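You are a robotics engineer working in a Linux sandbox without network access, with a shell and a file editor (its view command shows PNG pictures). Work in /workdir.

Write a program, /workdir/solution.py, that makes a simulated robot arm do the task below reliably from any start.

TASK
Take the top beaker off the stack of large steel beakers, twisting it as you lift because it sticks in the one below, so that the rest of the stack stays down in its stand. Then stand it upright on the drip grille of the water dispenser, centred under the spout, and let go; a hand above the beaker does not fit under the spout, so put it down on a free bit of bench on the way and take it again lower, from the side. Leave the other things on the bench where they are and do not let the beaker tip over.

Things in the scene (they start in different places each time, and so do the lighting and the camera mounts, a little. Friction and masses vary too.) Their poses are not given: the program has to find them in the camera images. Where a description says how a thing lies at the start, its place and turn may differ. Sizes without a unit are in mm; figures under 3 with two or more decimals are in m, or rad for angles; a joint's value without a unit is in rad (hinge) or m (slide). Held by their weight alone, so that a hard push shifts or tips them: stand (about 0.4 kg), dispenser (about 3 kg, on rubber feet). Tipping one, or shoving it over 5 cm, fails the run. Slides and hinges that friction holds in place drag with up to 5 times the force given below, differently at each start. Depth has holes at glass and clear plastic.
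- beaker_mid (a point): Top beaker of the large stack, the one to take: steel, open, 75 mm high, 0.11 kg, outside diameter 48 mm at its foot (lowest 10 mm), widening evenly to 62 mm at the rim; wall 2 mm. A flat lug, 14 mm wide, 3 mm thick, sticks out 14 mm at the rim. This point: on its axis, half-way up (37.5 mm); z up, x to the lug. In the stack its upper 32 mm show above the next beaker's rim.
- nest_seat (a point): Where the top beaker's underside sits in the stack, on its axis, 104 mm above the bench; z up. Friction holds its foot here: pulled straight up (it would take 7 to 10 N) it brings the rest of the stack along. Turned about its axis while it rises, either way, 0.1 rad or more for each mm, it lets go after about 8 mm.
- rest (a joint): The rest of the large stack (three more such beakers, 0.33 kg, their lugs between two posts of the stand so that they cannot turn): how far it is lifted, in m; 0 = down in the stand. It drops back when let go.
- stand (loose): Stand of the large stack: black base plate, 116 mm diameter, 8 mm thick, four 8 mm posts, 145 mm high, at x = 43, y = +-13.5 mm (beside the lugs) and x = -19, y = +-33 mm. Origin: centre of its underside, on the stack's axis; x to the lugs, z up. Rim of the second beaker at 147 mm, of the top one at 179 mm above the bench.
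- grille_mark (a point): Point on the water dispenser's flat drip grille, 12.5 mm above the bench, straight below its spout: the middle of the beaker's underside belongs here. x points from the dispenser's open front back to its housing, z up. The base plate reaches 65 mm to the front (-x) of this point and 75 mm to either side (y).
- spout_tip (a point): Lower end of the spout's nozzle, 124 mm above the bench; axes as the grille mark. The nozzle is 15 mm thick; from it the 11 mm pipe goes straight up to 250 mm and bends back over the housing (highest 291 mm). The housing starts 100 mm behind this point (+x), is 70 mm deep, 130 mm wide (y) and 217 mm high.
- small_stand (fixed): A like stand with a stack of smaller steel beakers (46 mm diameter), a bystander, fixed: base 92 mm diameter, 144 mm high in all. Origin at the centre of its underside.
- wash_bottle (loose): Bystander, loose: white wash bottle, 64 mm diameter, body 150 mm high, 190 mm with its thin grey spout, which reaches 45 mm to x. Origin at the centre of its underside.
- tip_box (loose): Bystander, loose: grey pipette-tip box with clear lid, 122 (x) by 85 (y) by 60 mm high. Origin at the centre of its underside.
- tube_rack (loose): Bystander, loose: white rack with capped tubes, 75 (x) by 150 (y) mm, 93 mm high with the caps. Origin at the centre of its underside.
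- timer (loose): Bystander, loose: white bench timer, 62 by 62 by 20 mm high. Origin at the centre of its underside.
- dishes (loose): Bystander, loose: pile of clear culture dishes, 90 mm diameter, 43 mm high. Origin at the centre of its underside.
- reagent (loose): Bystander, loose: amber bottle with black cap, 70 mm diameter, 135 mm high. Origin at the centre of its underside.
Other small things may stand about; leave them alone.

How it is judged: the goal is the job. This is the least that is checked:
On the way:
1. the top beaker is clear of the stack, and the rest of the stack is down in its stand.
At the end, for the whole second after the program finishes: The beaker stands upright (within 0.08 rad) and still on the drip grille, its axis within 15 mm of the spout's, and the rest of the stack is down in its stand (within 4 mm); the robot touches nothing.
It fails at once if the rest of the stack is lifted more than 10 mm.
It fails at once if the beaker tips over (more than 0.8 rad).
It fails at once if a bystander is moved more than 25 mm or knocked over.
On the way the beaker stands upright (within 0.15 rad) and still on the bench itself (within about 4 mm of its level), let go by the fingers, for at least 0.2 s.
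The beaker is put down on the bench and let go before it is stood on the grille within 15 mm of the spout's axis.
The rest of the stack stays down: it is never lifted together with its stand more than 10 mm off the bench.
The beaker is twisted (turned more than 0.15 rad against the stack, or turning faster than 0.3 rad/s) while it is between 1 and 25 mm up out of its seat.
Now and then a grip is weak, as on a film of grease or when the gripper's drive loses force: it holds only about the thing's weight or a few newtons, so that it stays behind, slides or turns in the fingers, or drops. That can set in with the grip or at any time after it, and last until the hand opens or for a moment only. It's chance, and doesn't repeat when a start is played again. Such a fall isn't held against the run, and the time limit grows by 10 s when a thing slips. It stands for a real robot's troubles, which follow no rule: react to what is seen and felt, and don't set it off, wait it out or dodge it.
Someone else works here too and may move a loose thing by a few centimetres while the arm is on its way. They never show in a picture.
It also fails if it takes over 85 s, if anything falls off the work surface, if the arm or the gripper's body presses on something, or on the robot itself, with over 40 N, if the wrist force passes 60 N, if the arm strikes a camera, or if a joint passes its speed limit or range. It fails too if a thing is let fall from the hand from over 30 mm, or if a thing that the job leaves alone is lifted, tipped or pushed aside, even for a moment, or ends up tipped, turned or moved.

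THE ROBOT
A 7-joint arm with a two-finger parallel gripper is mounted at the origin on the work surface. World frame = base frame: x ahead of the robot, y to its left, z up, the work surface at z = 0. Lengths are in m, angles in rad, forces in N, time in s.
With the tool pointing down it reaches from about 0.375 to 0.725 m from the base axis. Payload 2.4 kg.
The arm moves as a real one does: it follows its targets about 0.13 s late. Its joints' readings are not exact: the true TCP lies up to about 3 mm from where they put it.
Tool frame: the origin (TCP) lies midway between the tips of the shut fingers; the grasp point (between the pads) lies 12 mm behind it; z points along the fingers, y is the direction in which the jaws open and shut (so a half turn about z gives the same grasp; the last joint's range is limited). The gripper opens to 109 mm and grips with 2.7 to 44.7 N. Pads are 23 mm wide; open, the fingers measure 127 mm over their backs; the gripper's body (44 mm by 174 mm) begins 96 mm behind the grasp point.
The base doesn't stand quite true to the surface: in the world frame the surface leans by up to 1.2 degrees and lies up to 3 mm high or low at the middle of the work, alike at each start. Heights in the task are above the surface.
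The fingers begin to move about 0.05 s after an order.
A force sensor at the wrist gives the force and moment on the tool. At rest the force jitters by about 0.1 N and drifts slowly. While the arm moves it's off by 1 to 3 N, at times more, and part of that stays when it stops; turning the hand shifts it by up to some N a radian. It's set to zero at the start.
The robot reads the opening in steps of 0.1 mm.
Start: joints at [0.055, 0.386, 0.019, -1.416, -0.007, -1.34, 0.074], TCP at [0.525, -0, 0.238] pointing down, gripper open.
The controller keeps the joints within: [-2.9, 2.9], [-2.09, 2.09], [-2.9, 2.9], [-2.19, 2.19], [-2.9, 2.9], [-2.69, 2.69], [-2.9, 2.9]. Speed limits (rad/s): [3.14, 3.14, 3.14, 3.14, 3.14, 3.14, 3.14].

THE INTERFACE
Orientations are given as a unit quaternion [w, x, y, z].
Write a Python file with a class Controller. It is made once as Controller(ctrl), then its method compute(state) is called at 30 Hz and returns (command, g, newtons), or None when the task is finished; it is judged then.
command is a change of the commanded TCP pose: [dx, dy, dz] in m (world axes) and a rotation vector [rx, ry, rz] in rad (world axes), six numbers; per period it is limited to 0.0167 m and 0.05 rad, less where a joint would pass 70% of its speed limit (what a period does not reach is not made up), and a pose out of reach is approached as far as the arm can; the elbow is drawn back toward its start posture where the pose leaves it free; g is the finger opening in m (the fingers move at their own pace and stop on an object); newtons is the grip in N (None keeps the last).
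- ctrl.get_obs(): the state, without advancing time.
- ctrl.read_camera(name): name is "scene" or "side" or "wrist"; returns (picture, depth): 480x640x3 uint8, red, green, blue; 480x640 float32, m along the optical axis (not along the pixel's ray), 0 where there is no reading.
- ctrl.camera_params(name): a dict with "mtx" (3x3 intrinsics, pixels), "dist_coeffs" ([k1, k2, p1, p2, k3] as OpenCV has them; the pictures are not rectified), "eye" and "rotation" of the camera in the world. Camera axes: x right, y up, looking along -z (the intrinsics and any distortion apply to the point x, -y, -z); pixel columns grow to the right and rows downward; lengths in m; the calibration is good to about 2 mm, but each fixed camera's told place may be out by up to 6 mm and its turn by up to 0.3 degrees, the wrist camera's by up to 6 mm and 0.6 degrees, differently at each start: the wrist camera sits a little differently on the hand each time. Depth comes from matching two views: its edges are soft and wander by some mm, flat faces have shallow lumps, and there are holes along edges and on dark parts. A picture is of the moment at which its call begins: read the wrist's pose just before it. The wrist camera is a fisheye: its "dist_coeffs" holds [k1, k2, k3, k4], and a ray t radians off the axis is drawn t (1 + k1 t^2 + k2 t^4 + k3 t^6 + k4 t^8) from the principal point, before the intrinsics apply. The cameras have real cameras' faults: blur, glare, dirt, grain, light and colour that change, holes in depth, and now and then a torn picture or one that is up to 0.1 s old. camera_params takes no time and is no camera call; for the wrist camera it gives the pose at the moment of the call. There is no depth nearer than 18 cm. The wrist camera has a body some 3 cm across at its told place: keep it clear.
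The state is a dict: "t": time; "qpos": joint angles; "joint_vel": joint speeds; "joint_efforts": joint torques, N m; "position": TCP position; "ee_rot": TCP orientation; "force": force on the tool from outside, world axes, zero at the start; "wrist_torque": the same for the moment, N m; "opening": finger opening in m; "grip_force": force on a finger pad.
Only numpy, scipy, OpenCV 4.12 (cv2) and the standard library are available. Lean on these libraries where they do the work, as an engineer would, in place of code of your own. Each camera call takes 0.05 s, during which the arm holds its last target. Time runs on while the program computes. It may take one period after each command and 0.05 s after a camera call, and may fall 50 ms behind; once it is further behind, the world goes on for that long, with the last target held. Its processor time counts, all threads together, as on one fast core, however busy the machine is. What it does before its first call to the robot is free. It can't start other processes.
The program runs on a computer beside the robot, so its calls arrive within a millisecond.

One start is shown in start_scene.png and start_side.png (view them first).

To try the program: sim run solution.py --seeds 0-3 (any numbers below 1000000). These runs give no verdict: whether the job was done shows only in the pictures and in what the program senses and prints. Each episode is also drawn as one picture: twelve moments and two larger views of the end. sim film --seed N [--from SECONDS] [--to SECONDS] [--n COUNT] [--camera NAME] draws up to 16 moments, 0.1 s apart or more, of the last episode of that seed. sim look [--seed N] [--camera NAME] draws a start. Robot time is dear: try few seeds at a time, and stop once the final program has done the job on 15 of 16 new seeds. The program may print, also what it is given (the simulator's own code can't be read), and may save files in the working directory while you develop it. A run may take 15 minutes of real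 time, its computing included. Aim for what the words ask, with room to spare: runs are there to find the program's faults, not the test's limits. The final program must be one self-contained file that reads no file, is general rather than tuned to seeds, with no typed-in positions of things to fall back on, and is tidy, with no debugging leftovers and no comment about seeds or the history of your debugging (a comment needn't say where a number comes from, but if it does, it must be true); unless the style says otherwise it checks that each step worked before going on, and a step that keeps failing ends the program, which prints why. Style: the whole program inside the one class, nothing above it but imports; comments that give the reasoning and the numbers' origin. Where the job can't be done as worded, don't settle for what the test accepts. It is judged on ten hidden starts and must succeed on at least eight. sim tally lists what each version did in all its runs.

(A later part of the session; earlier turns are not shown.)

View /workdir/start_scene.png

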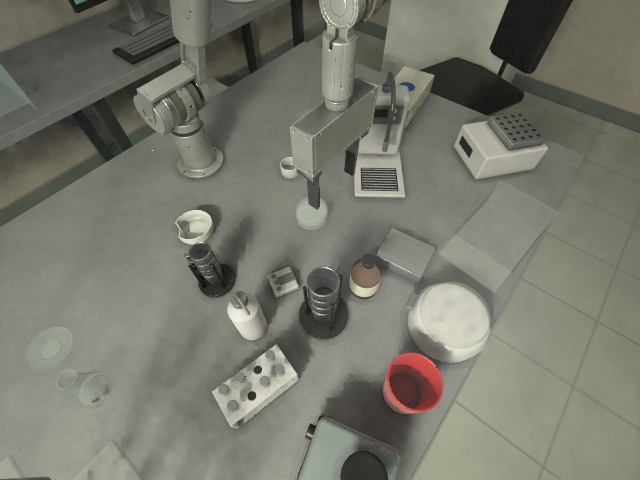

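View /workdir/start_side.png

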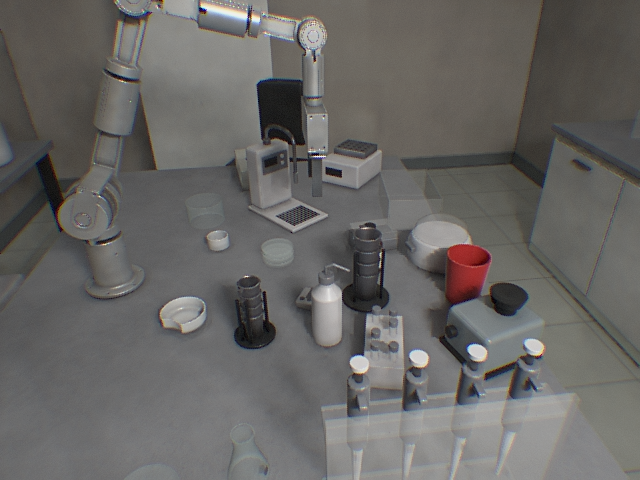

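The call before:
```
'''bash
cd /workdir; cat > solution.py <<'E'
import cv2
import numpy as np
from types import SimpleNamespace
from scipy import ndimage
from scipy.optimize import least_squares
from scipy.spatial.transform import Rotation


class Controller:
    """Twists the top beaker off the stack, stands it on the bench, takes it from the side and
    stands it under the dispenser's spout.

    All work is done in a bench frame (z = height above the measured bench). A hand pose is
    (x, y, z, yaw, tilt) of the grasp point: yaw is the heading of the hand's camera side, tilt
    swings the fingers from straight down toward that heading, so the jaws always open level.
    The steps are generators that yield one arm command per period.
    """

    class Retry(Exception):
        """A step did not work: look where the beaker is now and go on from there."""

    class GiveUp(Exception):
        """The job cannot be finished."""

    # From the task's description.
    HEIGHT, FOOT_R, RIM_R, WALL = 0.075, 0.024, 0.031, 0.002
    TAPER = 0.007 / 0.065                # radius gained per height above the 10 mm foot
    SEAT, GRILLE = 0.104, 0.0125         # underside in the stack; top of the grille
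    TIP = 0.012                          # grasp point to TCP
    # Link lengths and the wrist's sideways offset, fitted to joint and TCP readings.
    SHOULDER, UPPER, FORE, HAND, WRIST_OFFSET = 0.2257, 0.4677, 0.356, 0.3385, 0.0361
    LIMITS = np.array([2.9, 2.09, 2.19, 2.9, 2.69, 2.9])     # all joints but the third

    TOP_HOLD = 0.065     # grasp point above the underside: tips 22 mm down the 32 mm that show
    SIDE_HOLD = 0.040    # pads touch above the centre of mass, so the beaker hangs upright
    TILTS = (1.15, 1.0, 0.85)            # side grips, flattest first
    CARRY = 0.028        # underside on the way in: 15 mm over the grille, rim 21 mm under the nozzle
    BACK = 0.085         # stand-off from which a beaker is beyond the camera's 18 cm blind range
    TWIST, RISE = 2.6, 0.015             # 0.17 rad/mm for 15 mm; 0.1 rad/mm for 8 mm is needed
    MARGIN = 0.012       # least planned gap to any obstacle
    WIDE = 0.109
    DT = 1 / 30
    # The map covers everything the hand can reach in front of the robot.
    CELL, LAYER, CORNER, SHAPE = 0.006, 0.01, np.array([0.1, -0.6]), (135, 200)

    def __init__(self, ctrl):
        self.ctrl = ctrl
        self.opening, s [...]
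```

View /workdir/m.png

```text
[0.0013 0.0103 0.9999] [0.     0.     0.0046]
[0.4806 0.3135 1.7226] namespace(xy=array([ 0.522 , -0.0327]), base=0.104, lug=np.float64(1.7421784977189754), place='stack') [0.0444 0.2882 0.0123 0.0462]
    [array([0.4806, 0.3135, 1.7222]), array([0.4872, 0.3154, 1.7064]), array([0.4892, 0.3161, 1.6945])]
[0.4876 0.3146 1.7096] namespace(xy=array([ 0.5201, -0.0319]), base=0.104, lug=np.float64(1.7286848750902029), place='stack') [0.0517 0.2804 0.0106 0.0404]
    [array([0.4797, 0.3144, 1.7264]), array([0.4876, 0.3146, 1.7091]), array([0.4905, 0.3155, 1.7014])]
[0.4868 0.3155 1.7205] namespace(xy=array([ 0.5276, -0.0304]), base=0.104, lug=np.float64(1.773205006007536), place='stack') [0.0491 0.2858 0.0104 0.038 ]
    [array([0.4868, 0.3155, 1.7205]), array([0.4875, 0.315 , 1.7112]), array([0.4897, 0.3154, 1.6961])]
[(np.float64(1.8205092691350933), np.float64(0.05528694699240097)), (np.float64(1.7205092691350932), np.float64(2.6645352591003898e-17)), (np.float64(1.7205092691350932), np.float64(2.6645352591003898e-17))]
[array([ 0.5276, -0.0304,  0.237 ,  1.    ,  0.    ]), array([0.334 , 0.264 , 0.237 , 2.0205, 0.    ]), array([0.334 , 0.264 , 0.105 , 2.0205, 0.    ])]
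0.10153266900000002 0.09381999200000024
[-0.0038  0.0141  0.9999] [ 0.      0.     -0.0005]
[0.521  0.3221 1.7707] namespace(xy=array([ 0.5455, -0.2715]), base=0.104, lug=np.float64(-2.8369091195961267), place='stack') [0.0453 0.2969 0.0117 0.046 ]
    [array([0.521 , 0.3221, 1.7707]), array([0.5255, 0.3217, 1.7661]), array([0.5285, 0.328 , 1.7695])]
[0.5258 0.3209 1.7703] namespace(xy=array([ 0.5456, -0.2724]), base=0.104, lug=np.float64(-2.838226914740169), place='stack') [0.0448 0.2813 0.0108 0.0398]
    [array([0.5212, 0.3221, 1.7721]), array([0.5258, 0.3209, 1.7703]), array([0.5304, 0.3278, 1.773 ])]
[0.5248 0.3199 1.7695] namespace(xy=array([ 0.5479, -0.2727]), base=0.104, lug=np.float64(-2.816274693037975), place='stack') [0.0476 0.2817 0.0156 0.0378]
    [array([0.5248, 0.3199, 1.7695]), array([0.526 , 0.3216, 1.7679]), array([0.5305, 0.3274, 1.7745])]
[(np.float64(1.3695009689268756), np.float64(0.06972743910806613)), (np.float64(1.969500968926876), np.float64(0.007200000000000079)), (np.float64(1.769500968926876), np.float64(2.6645352591003898e-17))]
[array([ 0.5479, -0.2727,  0.237 ,  1.    ,  0.    ]), array([0.37  , 0.246 , 0.237 , 1.9695, 0.    ]), array([0.37  , 0.246 , 0.105 , 1.9695, 0.    ])]
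0.09705352400000011 0.13379607299999963
[-0.0009  0.0132  0.9999] [ 0.      0.     -0.0001]
[0.5043 0.1941 2.3768] namespace(xy=array([ 0.5538, -0.0968]), base=0.104, lug=np.float64(-0.31763621916886275), place='stack') [0.0447 0.2909 0.0122 0.0465]
    [array([0.5043, 0.1941, 2.3768]), array([0.5084, 0.1891, 2.3607]), array([0.5127, 0.1918, 2.3645])]
[0.509  0.1889 2.3679] namespace(xy=array([ 0.5526, -0.0973]), base=0.104, lug=np.float64(-0.339723446801044), place='stack') [0.0442 0.2832 0.0116 0.0423]
    [array([0.5032, 0.1943, 2.3726]), array([0.509 , 0.189 , 2.3687]), array([0.5124, 0.1921, 2.3691])]
[0.5032 0.1927 2.3752] namespace(xy=array([ 0.5524, -0.0983]), base=0.104, lug=np.float64(-0.3426550854914497), place='stack') [0.0451 0.2837 0.0108 0.0382]
    [array([0.5032, 0.1927, 2.3752]), array([0.5084, 0.189 , 2.3618]), array([0.5114, 0.1925, 2.3703])]
[(np.float64(1.4751585174949011), np.float64(0.34620005777798546)), (np.float64(1.4751585174949011), np.float64(0.14877492263553557)), (np.float64(1.5751585174949012), np.float64(0.0671999999999999))]
[array([ 0.5524, -0.0983,  0.237 ,  1.    ,  0.    ]), array([0.388 , 0.102 , 0.237 , 2.1752, 0.    ]), array([0.388 , 0.102 , 0.105 , 2.1752, 0.    ])]
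0.09158578999999989 0.06892070299999986
```

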